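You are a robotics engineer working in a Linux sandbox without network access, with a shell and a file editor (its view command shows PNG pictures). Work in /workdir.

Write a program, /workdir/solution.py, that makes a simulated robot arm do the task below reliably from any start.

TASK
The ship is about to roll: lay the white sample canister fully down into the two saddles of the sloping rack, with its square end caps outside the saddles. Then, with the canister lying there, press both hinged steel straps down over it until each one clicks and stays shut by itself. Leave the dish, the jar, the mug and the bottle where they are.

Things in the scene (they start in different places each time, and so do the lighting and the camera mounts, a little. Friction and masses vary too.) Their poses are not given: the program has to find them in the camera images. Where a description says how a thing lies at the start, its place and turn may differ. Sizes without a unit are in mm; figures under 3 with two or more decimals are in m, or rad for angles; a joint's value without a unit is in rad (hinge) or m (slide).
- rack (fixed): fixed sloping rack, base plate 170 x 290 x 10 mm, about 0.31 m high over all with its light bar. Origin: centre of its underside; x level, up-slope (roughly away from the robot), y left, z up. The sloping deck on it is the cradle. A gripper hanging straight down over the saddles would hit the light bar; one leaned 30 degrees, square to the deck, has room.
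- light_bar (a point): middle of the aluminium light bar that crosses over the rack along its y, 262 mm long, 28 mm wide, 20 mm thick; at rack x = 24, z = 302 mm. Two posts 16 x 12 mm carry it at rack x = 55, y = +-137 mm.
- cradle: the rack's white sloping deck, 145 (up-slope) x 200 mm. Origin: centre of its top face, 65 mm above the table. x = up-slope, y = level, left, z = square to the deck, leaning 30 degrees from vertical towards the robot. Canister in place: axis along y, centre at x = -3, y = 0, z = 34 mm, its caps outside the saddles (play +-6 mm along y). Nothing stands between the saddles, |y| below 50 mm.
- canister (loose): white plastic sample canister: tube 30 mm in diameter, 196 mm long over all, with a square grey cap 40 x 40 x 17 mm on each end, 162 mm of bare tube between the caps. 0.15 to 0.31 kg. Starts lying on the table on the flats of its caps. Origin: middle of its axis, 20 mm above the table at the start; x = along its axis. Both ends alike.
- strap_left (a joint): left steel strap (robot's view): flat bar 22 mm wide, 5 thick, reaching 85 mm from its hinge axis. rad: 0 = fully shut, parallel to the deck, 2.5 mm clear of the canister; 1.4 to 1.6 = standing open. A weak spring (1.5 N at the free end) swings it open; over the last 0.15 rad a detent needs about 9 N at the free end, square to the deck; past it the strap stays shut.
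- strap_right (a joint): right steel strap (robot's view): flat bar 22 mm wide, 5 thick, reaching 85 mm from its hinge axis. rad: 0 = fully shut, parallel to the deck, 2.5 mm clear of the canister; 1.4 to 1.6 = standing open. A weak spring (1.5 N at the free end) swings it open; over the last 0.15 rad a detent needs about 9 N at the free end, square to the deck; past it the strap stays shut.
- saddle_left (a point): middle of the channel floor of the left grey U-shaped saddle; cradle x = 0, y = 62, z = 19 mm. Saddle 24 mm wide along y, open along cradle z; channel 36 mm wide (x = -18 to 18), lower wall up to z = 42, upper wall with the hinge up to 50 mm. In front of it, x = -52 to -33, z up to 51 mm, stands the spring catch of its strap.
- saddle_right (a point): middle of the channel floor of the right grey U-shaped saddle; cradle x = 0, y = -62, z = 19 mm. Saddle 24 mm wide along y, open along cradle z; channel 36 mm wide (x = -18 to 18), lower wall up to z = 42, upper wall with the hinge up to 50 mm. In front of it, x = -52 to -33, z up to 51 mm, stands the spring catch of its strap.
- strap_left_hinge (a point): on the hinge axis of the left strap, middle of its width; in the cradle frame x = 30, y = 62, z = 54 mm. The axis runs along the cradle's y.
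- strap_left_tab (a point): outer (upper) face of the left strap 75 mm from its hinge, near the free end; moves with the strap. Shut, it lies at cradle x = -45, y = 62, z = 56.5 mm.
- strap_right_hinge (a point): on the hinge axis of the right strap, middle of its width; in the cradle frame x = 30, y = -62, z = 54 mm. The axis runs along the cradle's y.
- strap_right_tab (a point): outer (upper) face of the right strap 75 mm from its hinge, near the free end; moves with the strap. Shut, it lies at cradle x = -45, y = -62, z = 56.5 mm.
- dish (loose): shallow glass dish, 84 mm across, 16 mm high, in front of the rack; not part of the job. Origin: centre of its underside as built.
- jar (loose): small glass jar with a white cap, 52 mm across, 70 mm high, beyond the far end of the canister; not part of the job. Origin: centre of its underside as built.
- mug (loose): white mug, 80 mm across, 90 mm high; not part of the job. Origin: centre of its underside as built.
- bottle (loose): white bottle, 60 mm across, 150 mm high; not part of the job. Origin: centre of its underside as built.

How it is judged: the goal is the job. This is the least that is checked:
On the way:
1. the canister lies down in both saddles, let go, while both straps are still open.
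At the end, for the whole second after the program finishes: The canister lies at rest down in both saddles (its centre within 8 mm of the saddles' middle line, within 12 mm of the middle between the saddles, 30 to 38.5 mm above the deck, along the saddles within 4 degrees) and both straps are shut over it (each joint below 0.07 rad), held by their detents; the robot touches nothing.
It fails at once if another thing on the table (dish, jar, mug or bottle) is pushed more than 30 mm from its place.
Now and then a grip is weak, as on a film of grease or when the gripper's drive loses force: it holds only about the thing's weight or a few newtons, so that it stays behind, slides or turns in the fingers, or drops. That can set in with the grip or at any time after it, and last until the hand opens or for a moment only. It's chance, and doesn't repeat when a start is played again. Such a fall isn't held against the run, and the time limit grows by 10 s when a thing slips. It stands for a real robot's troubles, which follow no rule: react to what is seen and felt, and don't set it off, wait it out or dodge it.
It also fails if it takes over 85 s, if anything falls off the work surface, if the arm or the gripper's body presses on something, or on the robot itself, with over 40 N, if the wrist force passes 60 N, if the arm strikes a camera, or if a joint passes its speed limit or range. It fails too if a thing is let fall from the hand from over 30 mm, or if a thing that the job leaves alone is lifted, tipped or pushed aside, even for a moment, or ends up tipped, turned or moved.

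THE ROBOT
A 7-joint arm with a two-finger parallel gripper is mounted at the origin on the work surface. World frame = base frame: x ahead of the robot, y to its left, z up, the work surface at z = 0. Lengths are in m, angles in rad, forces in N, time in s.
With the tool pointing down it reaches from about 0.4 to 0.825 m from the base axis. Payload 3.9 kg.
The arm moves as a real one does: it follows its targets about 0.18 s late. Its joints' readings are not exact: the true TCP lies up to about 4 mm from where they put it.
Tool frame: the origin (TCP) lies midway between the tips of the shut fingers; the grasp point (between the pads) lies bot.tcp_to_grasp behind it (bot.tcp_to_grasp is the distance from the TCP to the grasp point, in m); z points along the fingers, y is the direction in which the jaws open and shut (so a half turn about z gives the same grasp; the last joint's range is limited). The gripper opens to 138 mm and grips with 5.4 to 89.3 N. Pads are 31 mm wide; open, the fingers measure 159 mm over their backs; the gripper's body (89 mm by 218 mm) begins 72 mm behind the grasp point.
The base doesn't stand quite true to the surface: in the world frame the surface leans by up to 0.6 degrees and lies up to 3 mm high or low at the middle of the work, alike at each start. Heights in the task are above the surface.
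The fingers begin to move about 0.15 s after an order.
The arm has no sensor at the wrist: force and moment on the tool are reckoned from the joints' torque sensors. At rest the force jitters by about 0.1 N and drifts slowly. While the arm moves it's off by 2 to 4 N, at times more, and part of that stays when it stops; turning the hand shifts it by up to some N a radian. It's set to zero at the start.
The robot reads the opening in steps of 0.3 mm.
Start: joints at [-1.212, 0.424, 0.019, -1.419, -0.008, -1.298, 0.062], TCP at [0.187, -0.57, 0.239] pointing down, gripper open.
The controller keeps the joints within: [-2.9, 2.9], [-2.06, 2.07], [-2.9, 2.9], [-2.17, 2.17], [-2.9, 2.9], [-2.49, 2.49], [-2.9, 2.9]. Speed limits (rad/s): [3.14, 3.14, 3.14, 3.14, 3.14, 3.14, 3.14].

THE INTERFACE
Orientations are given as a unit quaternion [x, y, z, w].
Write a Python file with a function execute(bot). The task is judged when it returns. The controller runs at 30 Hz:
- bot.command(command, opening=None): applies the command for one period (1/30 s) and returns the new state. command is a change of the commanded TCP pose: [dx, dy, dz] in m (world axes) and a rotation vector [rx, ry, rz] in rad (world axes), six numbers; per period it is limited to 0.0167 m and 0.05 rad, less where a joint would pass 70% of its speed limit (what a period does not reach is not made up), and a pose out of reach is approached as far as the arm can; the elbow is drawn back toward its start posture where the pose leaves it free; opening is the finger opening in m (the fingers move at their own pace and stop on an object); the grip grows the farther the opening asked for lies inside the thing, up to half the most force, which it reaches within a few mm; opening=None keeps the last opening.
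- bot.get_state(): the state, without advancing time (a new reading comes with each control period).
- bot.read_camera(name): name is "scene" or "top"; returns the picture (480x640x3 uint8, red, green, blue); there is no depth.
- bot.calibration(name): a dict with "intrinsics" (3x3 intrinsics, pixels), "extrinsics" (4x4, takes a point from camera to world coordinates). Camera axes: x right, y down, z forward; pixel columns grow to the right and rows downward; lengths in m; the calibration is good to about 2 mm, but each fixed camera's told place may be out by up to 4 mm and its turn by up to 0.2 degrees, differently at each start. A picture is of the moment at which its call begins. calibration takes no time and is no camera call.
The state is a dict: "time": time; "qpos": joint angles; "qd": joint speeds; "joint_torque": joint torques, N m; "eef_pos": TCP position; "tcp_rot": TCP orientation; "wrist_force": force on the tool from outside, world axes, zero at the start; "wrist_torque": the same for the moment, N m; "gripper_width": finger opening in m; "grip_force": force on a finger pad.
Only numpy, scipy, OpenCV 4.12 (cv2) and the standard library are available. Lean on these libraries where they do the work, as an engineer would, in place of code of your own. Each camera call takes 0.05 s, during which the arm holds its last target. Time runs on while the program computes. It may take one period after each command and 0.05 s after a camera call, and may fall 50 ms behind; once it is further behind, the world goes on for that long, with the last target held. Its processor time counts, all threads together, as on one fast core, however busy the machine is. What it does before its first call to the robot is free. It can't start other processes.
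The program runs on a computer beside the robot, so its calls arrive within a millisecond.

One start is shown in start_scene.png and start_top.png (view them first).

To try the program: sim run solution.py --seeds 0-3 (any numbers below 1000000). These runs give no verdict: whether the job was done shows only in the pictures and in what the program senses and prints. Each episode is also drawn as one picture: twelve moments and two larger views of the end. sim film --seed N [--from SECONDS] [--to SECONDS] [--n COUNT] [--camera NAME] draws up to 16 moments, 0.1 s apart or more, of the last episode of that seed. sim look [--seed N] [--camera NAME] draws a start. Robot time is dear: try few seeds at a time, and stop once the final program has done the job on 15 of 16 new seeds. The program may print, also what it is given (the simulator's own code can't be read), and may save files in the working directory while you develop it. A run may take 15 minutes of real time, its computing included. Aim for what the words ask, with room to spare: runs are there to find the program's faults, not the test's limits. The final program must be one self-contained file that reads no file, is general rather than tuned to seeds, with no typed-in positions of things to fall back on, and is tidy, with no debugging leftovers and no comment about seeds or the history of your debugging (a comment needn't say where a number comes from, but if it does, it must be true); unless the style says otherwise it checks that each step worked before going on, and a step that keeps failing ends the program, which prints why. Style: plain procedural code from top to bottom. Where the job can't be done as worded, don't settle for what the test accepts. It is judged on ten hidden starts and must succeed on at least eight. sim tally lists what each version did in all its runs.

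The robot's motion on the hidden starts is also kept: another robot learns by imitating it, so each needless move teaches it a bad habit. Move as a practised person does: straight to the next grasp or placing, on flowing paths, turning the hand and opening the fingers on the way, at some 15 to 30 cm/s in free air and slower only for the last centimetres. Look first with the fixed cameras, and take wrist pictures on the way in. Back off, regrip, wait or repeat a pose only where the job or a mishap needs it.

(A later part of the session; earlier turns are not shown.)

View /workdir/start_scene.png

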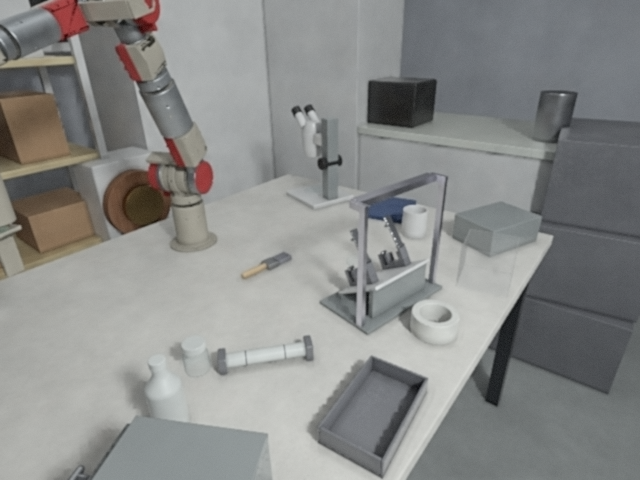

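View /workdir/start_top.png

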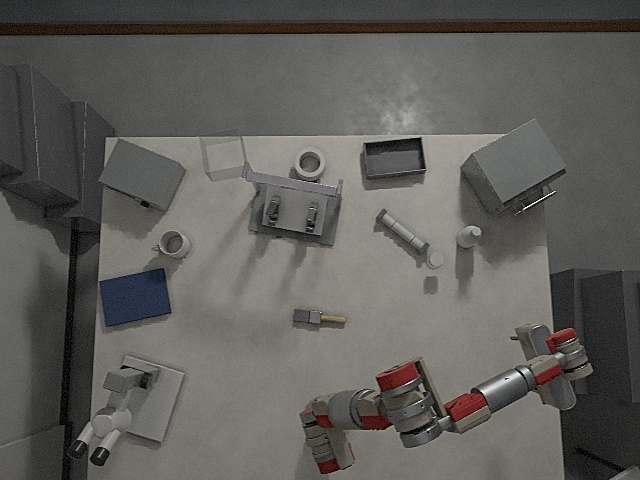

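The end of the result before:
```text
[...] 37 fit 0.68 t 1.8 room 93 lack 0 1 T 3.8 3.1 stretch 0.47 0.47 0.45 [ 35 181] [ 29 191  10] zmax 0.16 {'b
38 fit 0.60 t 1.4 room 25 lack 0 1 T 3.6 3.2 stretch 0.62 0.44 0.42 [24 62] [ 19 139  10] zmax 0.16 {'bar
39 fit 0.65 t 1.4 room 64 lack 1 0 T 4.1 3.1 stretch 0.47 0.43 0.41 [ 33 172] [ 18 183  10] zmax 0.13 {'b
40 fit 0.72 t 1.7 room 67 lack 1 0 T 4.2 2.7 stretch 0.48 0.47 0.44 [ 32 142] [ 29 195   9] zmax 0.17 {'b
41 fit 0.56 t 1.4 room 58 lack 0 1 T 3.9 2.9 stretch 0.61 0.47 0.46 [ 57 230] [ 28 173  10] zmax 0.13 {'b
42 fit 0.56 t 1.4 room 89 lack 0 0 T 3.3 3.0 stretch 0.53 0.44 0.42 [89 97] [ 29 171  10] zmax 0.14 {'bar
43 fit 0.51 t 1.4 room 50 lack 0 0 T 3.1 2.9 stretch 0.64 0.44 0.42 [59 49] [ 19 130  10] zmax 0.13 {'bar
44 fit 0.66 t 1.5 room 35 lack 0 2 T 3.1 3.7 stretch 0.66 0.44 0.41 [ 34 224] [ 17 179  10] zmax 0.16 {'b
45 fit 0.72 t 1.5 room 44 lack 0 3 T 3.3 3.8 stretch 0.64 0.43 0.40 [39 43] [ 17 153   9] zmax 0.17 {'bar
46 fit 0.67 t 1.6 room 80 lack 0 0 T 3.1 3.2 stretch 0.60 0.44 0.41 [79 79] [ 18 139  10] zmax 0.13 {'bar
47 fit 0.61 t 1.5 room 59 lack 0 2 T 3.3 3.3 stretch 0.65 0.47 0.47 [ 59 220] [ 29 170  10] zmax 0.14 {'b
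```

```bash
cd /workdir && sim run solution.py --seeds 200-203; sim tally | tail -2
```

```text
seed 200: ran (19.12 s, 1.46 s of it while the program computed)
  peaks (forces smoothed over 0.04 s; joint_speed as a share of its limit): {'wrist_N': 23.52, 'joint_speed': 0.31}
  printed:
     10.0 s  the held canister is seen 6 mm and 0 degrees off (fit 0.62)
     12.4 s  the canister lies in the saddles
     16.8 s  pressed the straps with up to 23 N
     17.8 s  both straps are shut
seed 201: ran (18.88 s, 1.55 s of it while the program computed)
  peaks (forces smoothed over 0.04 s; joint_speed as a share of its limit): {'wrist_N': 23.85, 'joint_speed': 0.5}
  printed:
      9.9 s  the held canister is seen 0 mm and 0 degrees off (fit 0.72)
     12.2 s  the canister lies in the saddles
     16.6 s  pressed the straps with up to 24 N
     17.6 s  both straps are shut
seed 202: ran (18.45 s, 1.55 s of it while the program computed)
  peaks (forces smoothed over 0.04 s; joint_speed as a share of its limit): {'wrist_N': 24.2, 'joint_speed': 0.44}
  printed:
      9.3 s  the held canister is seen 3 mm and 0 degrees off (fit 0.70)
     11.6 s  the canister lies in the saddles
     16.1 s  pressed the straps with up to 25 N
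     17.1 s  both straps are shut
seed 203: ran (23.89 s, 1.59 s of it while the program computed)
  peaks (forces smoothed over 0.04 s; joint_speed as a share of its limit): {'wrist_N': 21.98, 'joint_speed': 0.46}
  printed:
      7.0 s  the canister has slipped out of the fingers
     13.8 s  the held canister is seen 1 mm and 0 degrees off (fit 0.70)
     16.0 s  the canister lies in the saddles
     21.2 s  pressed the straps with up to 24 N
     22.6 s  both straps are shut
seed 200 drawn, picture: /workdir/pics/film_89_200.png
seed 201 drawn, picture: /workdir/pics/film_89_201.png
seed 202 drawn, picture: /workdir/pics/film_89_202.png
seed 203 drawn, picture: /workdir/pics/film_89_203.png
4 run
version 11, f_swing.py: 1 runs, on seeds 8; peak wrist force 22 N, highest fall 0 mm, largest shift of a thing to be left alone 60 mm
version 12, solution.py as it stands: 4 runs, on seeds 200-203; peak wrist force 24 N, highest fall 0 mm, largest shift of a thing to be left alone 0 mm
```

```bash
cd /workdir && cat > ends.py <<'E'
import sys,glob,cv2,numpy as np
ims=[]
for s in sys.argv[1:]:
    f=sorted(glob.glob('pics/film_*_%s.png'%s),key=lambda n:int(n.split('_')[1]))[-1]; im=cv2.imread(f)[675:]
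    a=np.hstack([cv2.resize(im[130:330,150:450],None,fx=2,fy=2,interpolation=cv2.INTER_CUBIC),cv2.resize(im[150:350,750:1050],None,fx=2,fy=2,interpolation=cv2.INTER_CUBIC)])
    cv2.putText(a,s,(5,25),0,.8,(0,255,255),2); ims.append(a)
cv2.imwrite('ends.png',np.vstack(ims))
E
python3 ends.py 200 201 202 203
```

View /workdir/ends.png

View /workdir/pics/film_89_203.png

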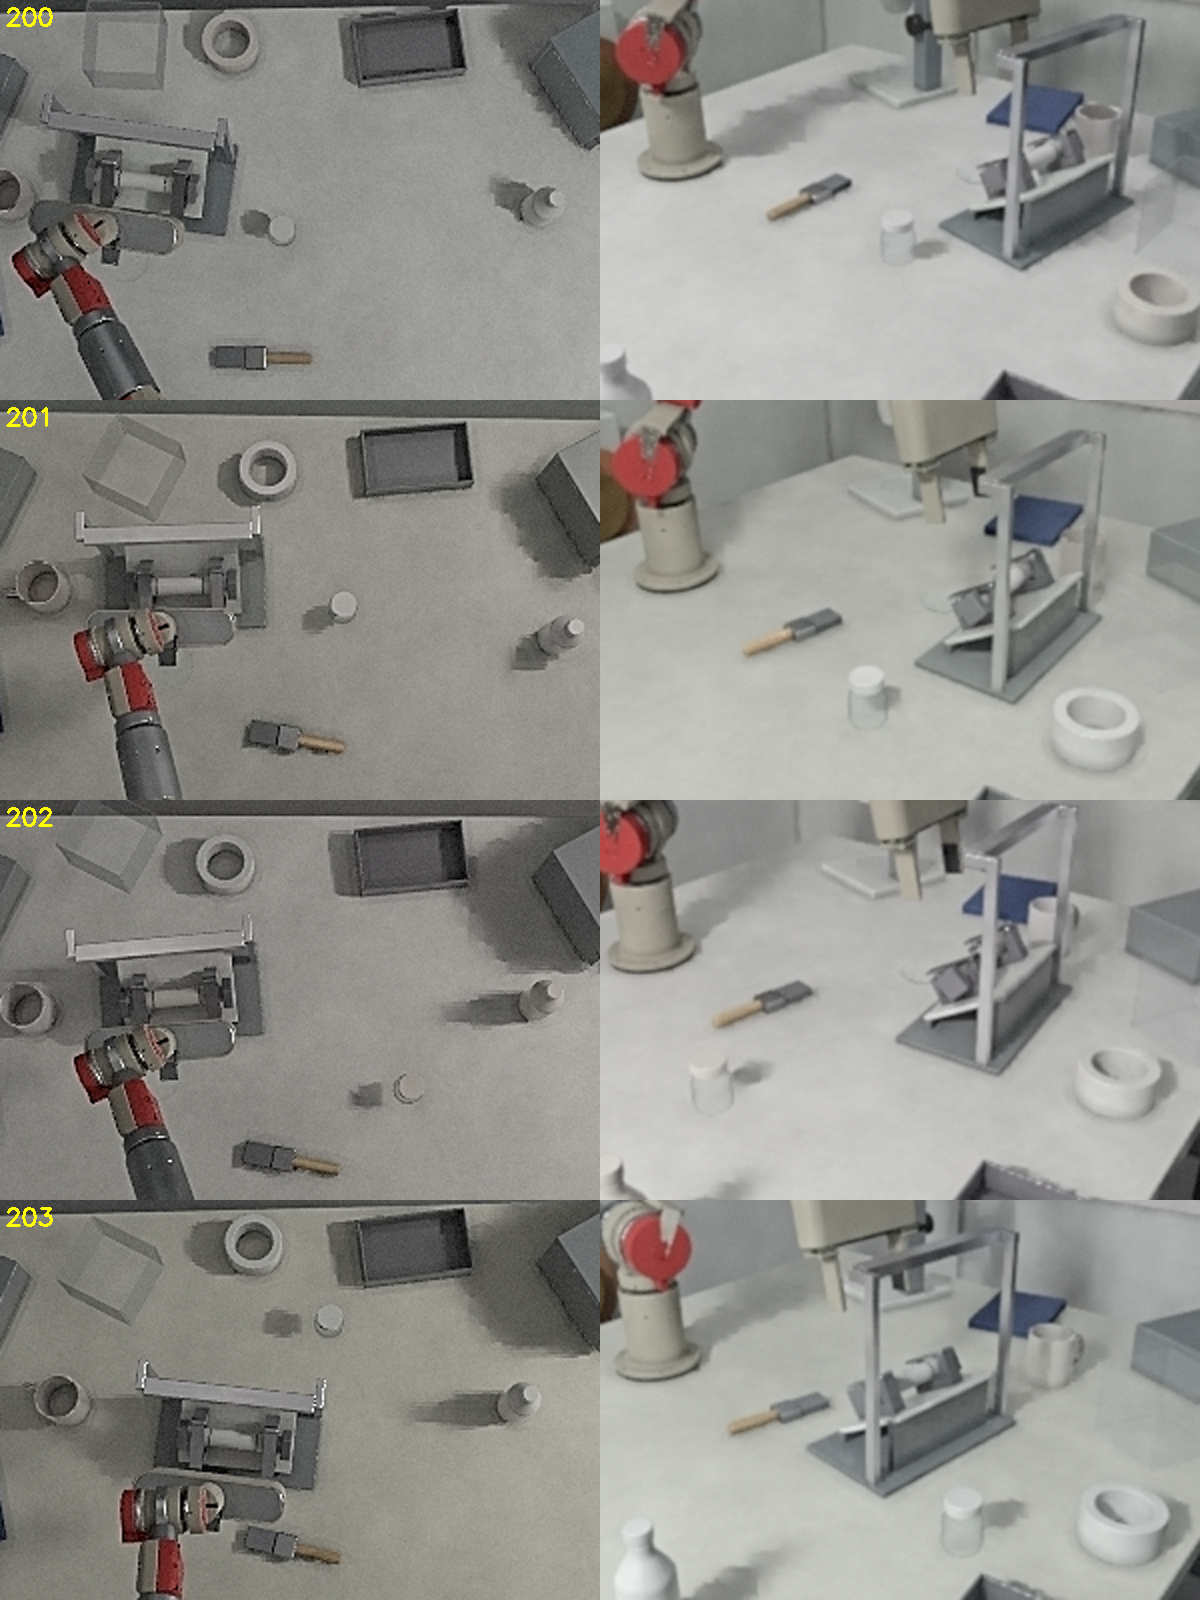

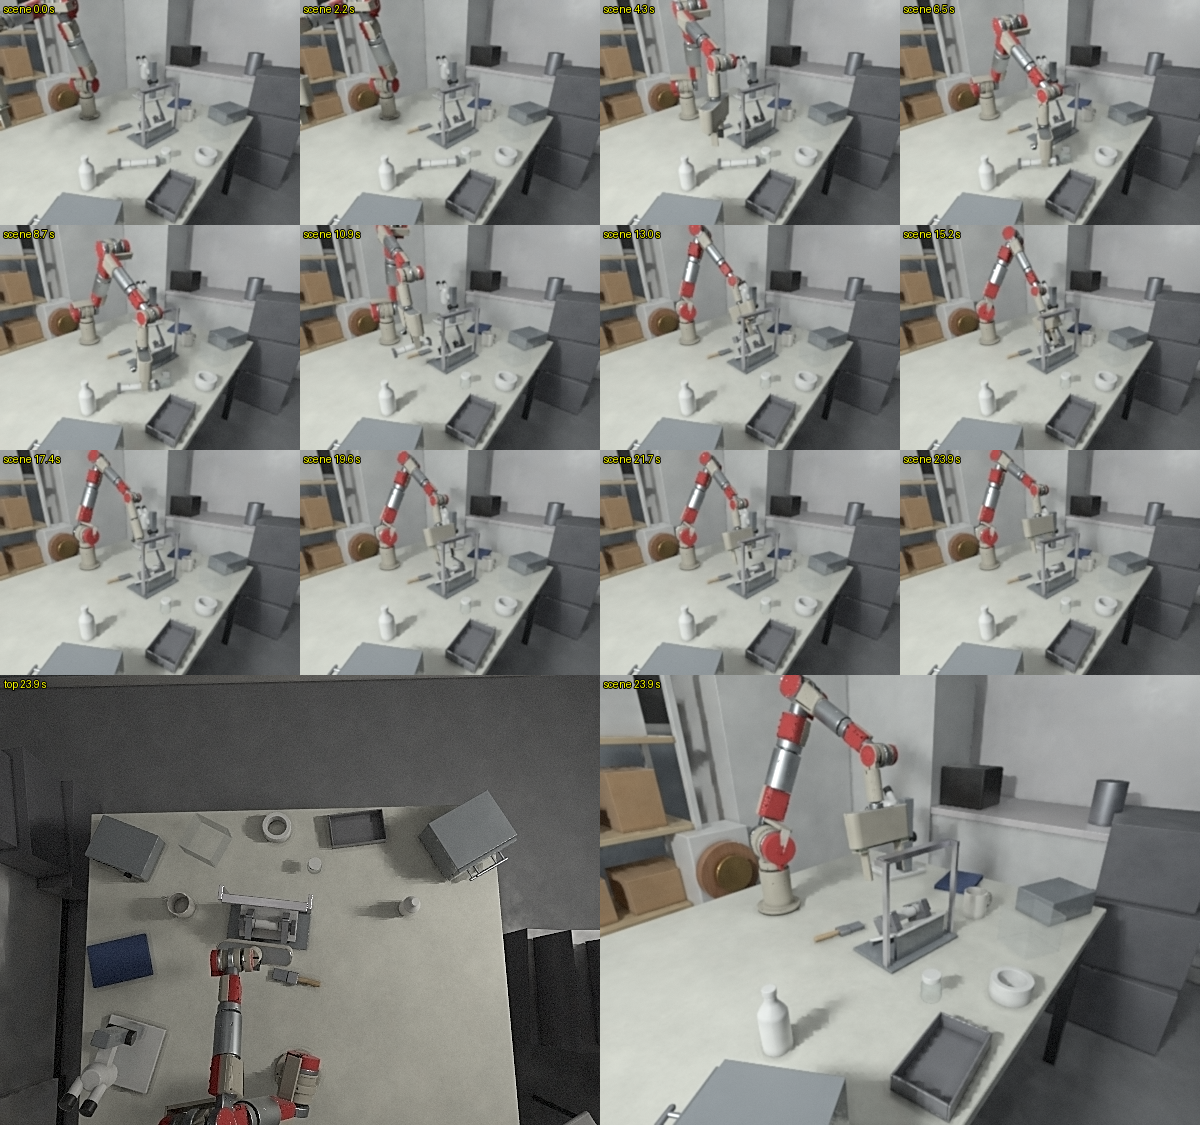

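```bash
cd /workdir && sim run solution.py --seeds 204-209 | grep -v drawn; sim tally | tail -1; python3 ends.py 204 205 206 207 208 209
```

View /workdir/ends.png

```text
seed 204: ran (19.41 s, 1.54 s of it while the program computed)
  peaks (forces smoothed over 0.04 s; joint_speed as a share of its limit): {'wrist_N': 25.92, 'joint_speed': 0.42}
  printed:
     10.3 s  the held canister is seen 3 mm and 0 degrees off (fit 0.46)
     12.6 s  the canister lies in the saddles
     17.1 s  pressed the straps with up to 28 N
     18.1 s  both straps are shut
seed 205: ran (20.72 s, 1.62 s of it while the program computed)
  peaks (forces smoothed over 0.04 s; joint_speed as a share of its limit): {'wrist_N': 23.88, 'joint_speed': 0.58}
  printed:
     11.4 s  the held canister is seen 7 mm and 0 degrees off (fit 0.71)
     13.8 s  the canister lies in the saddles
     18.4 s  pressed the straps with up to 24 N
     19.4 s  both straps are shut
seed 206: ran (19.47 s, 1.57 s of it while the program computed)
  peaks (forces smoothed over 0.04 s; joint_speed as a share of its limit): {'wrist_N': 23.05, 'joint_speed': 0.29}
  printed:
     10.5 s  the held canister is seen 10 mm and 0 degrees off (fit 0.62)
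     12.8 s  the canister lies in the saddles
     17.1 s  pressed the straps with up to 23 N
     18.2 s  both straps are shut
seed 207: ran (20.0 s, 1.53 s of it while the program computed)
  peaks (forces smoothed over 0.04 s; joint_speed as a share of its limit): {'wrist_N': 24.22, 'joint_speed': 0.39}
  printed:
     10.5 s  the held canister is seen 12 mm and 0 degrees off (fit 0.65)
     12.9 s  the canister lies in the saddles
     17.7 s  pressed the straps with up to 27 N
     18.7 s  both straps are shut
seed 208: ran (19.51 s, 1.41 s of it while the program computed)
  peaks (forces smoothed over 0.04 s; joint_speed as a share of its limit): {'wrist_N': 25.68, 'joint_speed': 0.51}
  printed:
     10.5 s  the held canister is seen 4 mm and 0 degrees off (fit 0.62)
     12.8 s  the canister lies in the saddles
     17.2 s  pressed the straps with up to 26 N
     18.2 s  both straps are shut
seed 209: ran (19.02 s, 1.43 s of it while the program computed)
  peaks (forces smoothed over 0.04 s; joint_speed as a share of its limit): {'wrist_N': 23.47, 'joint_speed': 0.34}
  printed:
     10.0 s  the held canister is seen 1 mm and 0 degrees off (fit 0.85)
     12.3 s  the canister lies in the saddles
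     16.7 s  pressed the straps with up to 23 N
     17.7 s  both straps are shut
6 run
version 12, solution.py as it stands: 10 runs, on seeds 200-209; peak wrist force 26 N, highest fall 0 mm, largest shift of a thing to be left alone 0 mm
```

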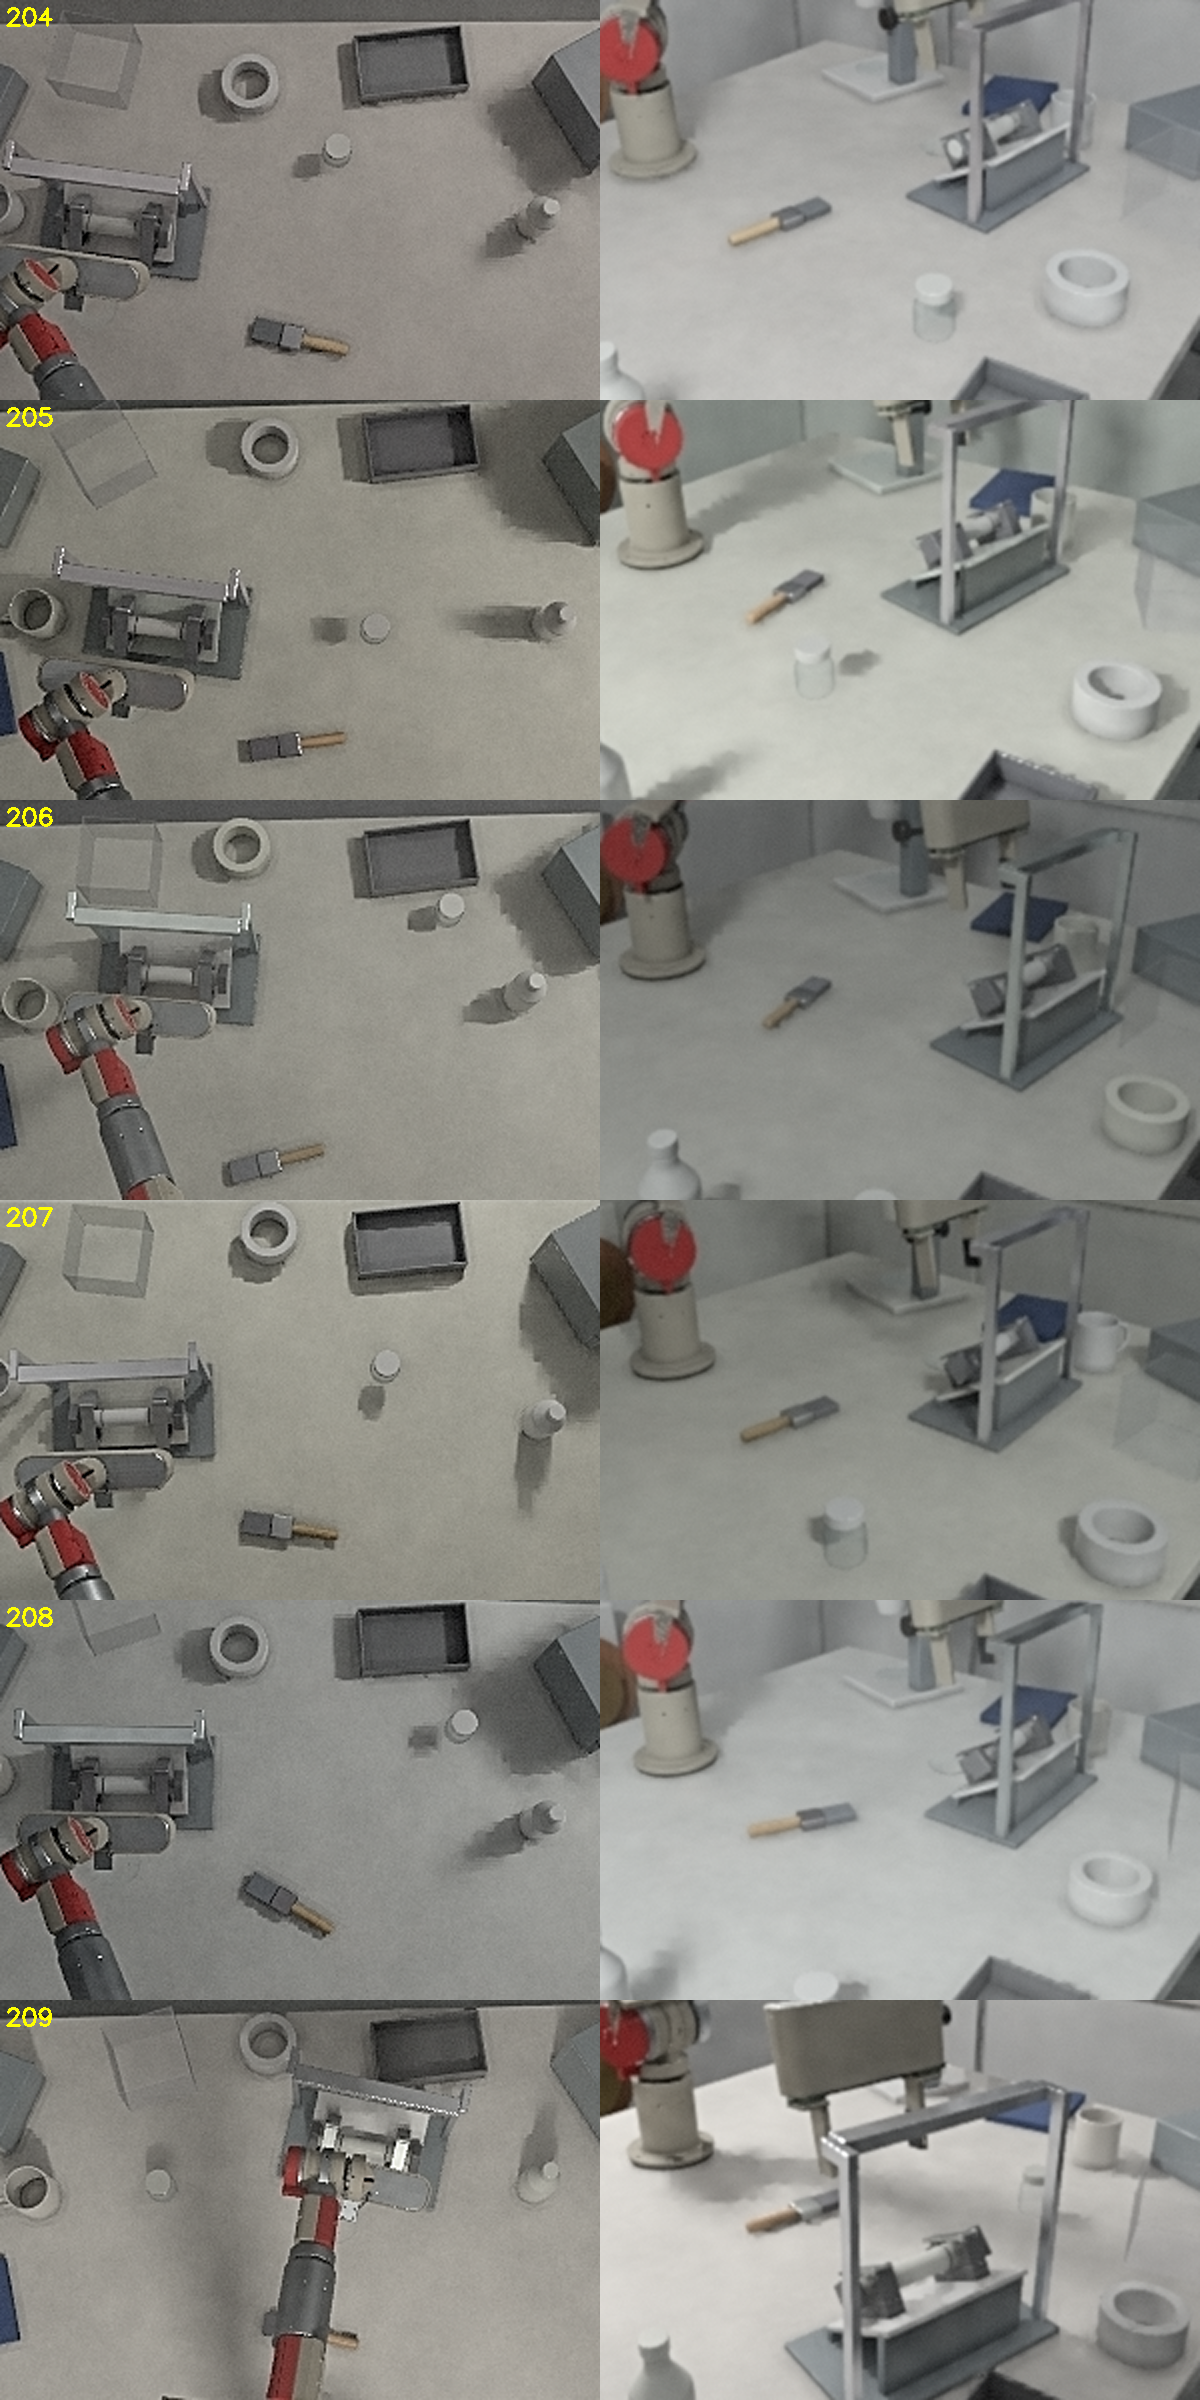

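```bash
cd /workdir && python3 - <<'E'
import cv2,glob,numpy as np
r=[]
for s in (204,207):
    im=cv2.imread(glob.glob('pics/film_*_%d.png'%s)[0])[675:]
    r.append(np.hstack([cv2.resize(im[200:280,150:270],None,fx=5,fy=5,interpolation=cv2.INTER_CUBIC),cv2.resize(im[180:260,890:1010],None,fx=5,fy=5,interpolation=cv2.INTER_CUBIC)]))
cv2.imwrite('a.png',np.vstack(r))
E
sim run solution.py --seeds 210-215 | grep -v drawn; sim tally | tail -1; python3 ends.py 210 211 212 213 214 215
```

View /workdir/a.png

View /workdir/ends.png

```text
seed 210: ran (24.21 s, 1.61 s of it while the program computed)
  peaks (forces smoothed over 0.04 s; joint_speed as a share of its limit): {'wrist_N': 20.88, 'joint_speed': 0.45}
  printed:
     12.4 s  the held canister is seen 4 mm and 0 degrees off (fit 0.65)
     14.6 s  the canister lies in the saddles
     20.9 s  pressed the straps with up to 23 N
     22.9 s  both straps are shut
seed 211: ran (19.45 s, 1.42 s of it while the program computed)
  peaks (forces smoothed over 0.04 s; joint_speed as a share of its limit): {'wrist_N': 22.86, 'joint_speed': 0.45}
  printed:
     10.2 s  the held canister is seen 12 mm and 0 degrees off (fit 0.69)
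     12.7 s  the canister lies in the saddles
     17.1 s  pressed the straps with up to 25 N
     18.1 s  both straps are shut
seed 212: ran (19.24 s, 1.41 s of it while the program computed)
  peaks (forces smoothed over 0.04 s; joint_speed as a share of its limit): {'wrist_N': 23.0, 'joint_speed': 0.37}
  printed:
     10.0 s  the held canister is seen 3 mm and 0 degrees off (fit 0.65)
     12.2 s  the canister lies in the saddles
     16.7 s  pressed the straps with up to 21 N
     17.9 s  both straps are shut
seed 213: ran (23.12 s, 1.66 s of it while the program computed)
  peaks (forces smoothed over 0.04 s; joint_speed as a share of its limit): {'wrist_N': 21.94, 'joint_speed': 0.5}
  printed:
     11.8 s  the held canister is seen 5 mm and 0 degrees off (fit 0.77)
     14.1 s  the canister lies in the saddles
     20.0 s  pressed the straps with up to 23 N
     21.8 s  both straps are shut
seed 214: ran (18.07 s, 1.44 s of it while the program computed)
  peaks (forces smoothed over 0.04 s; joint_speed as a share of its limit): {'wrist_N': 23.01, 'joint_speed': 0.39}
  printed:
      8.7 s  the held canister is seen 2 mm and 0 degrees off (fit 0.66)
     11.0 s  the canister lies in the saddles
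     15.7 s  pressed the straps with up to 24 N
     16.8 s  both straps are shut
seed 215: ran (17.99 s, 1.39 s of it while the program computed)
  peaks (forces smoothed over 0.04 s; joint_speed as a share of its limit): {'wrist_N': 21.65, 'joint_speed': 0.35}
  printed:
      8.7 s  the held canister is seen 5 mm and 0 degrees off (fit 0.72)
     10.9 s  the canister lies in the saddles
     15.7 s  pressed the straps with up to 22 N
     16.7 s  both straps are shut
6 run
version 12, solution.py as it stands: 16 runs, on seeds 200-215; peak wrist force 26 N, highest fall 0 mm, largest shift of a thing to be left alone 0 mm
```

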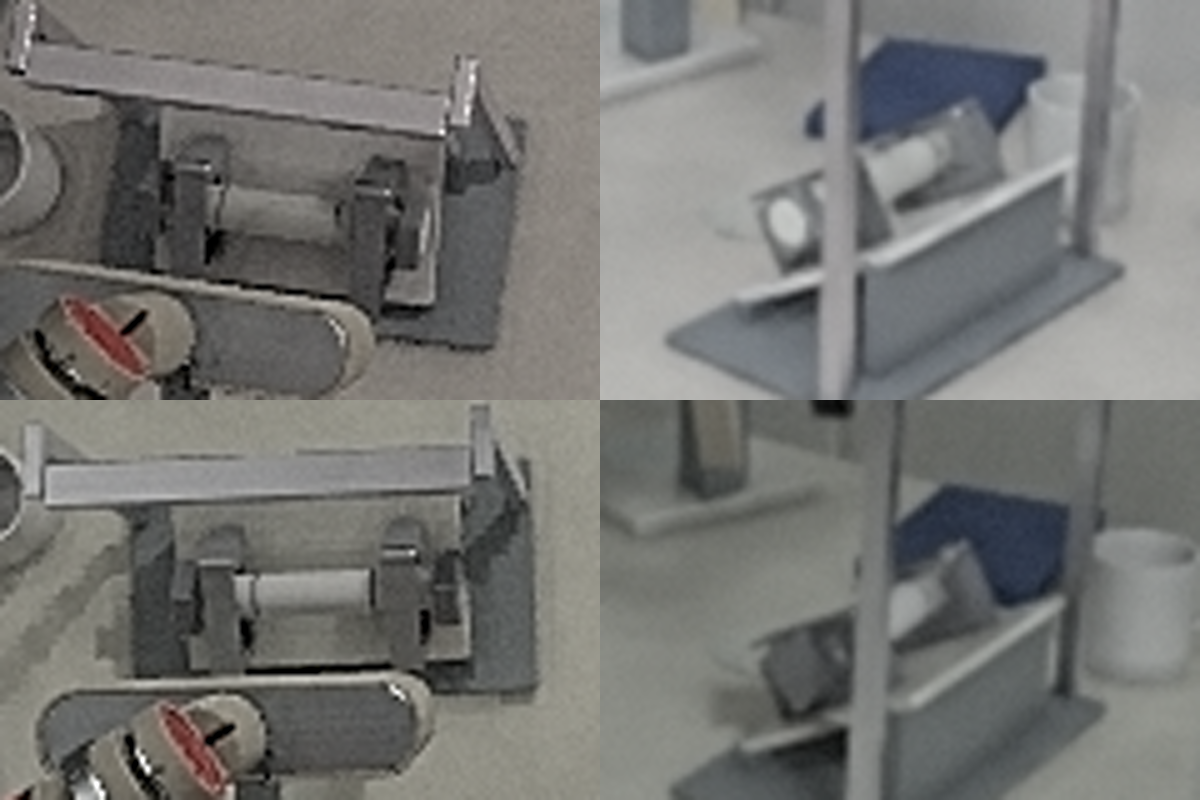

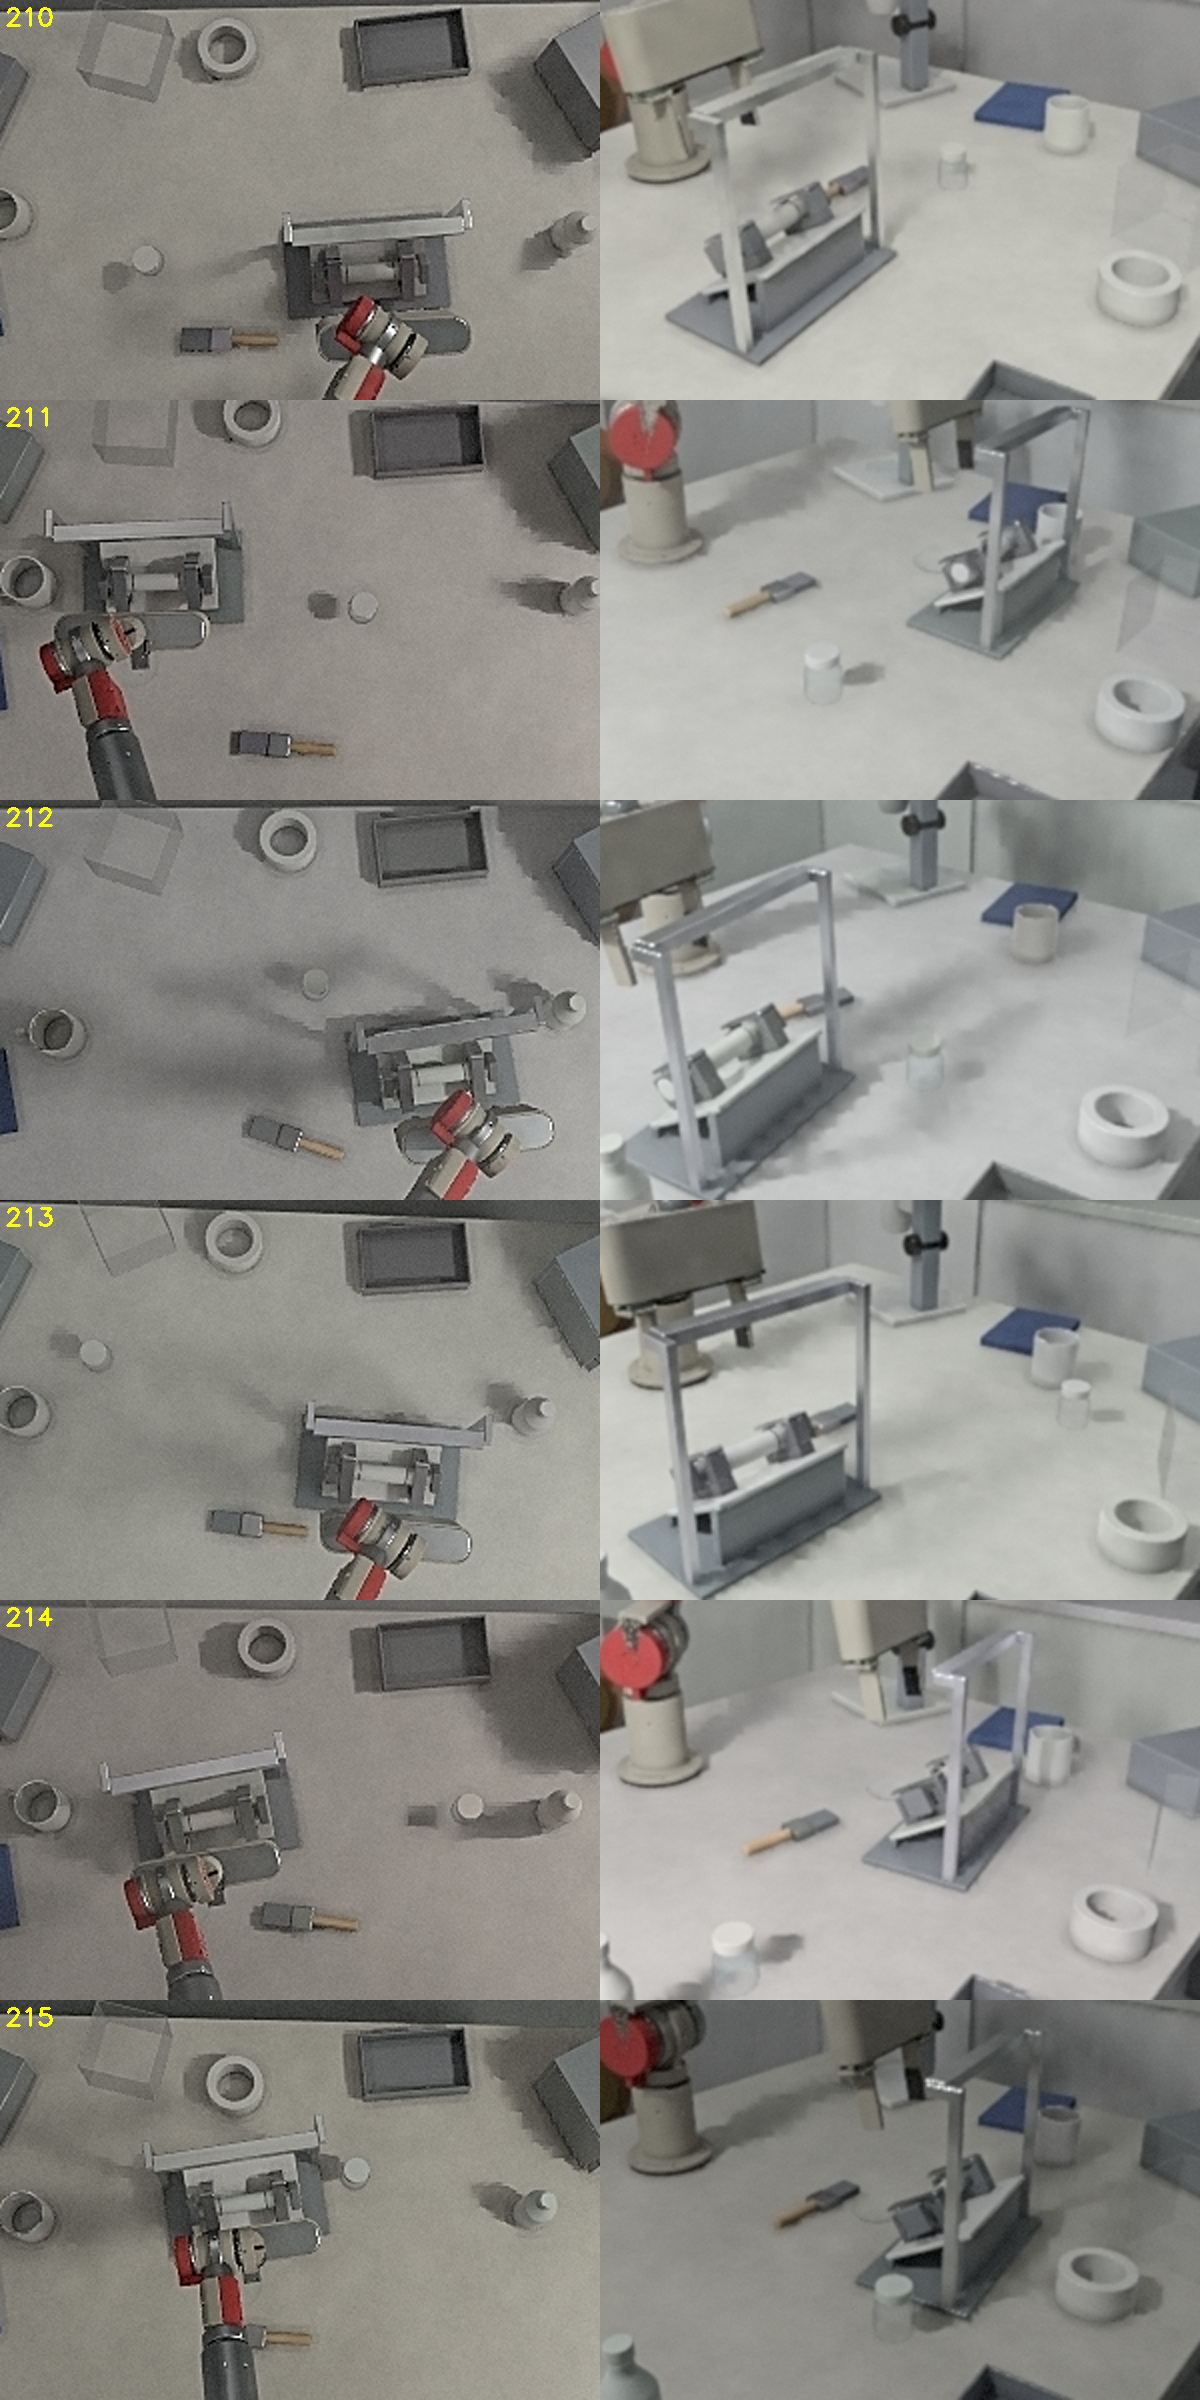

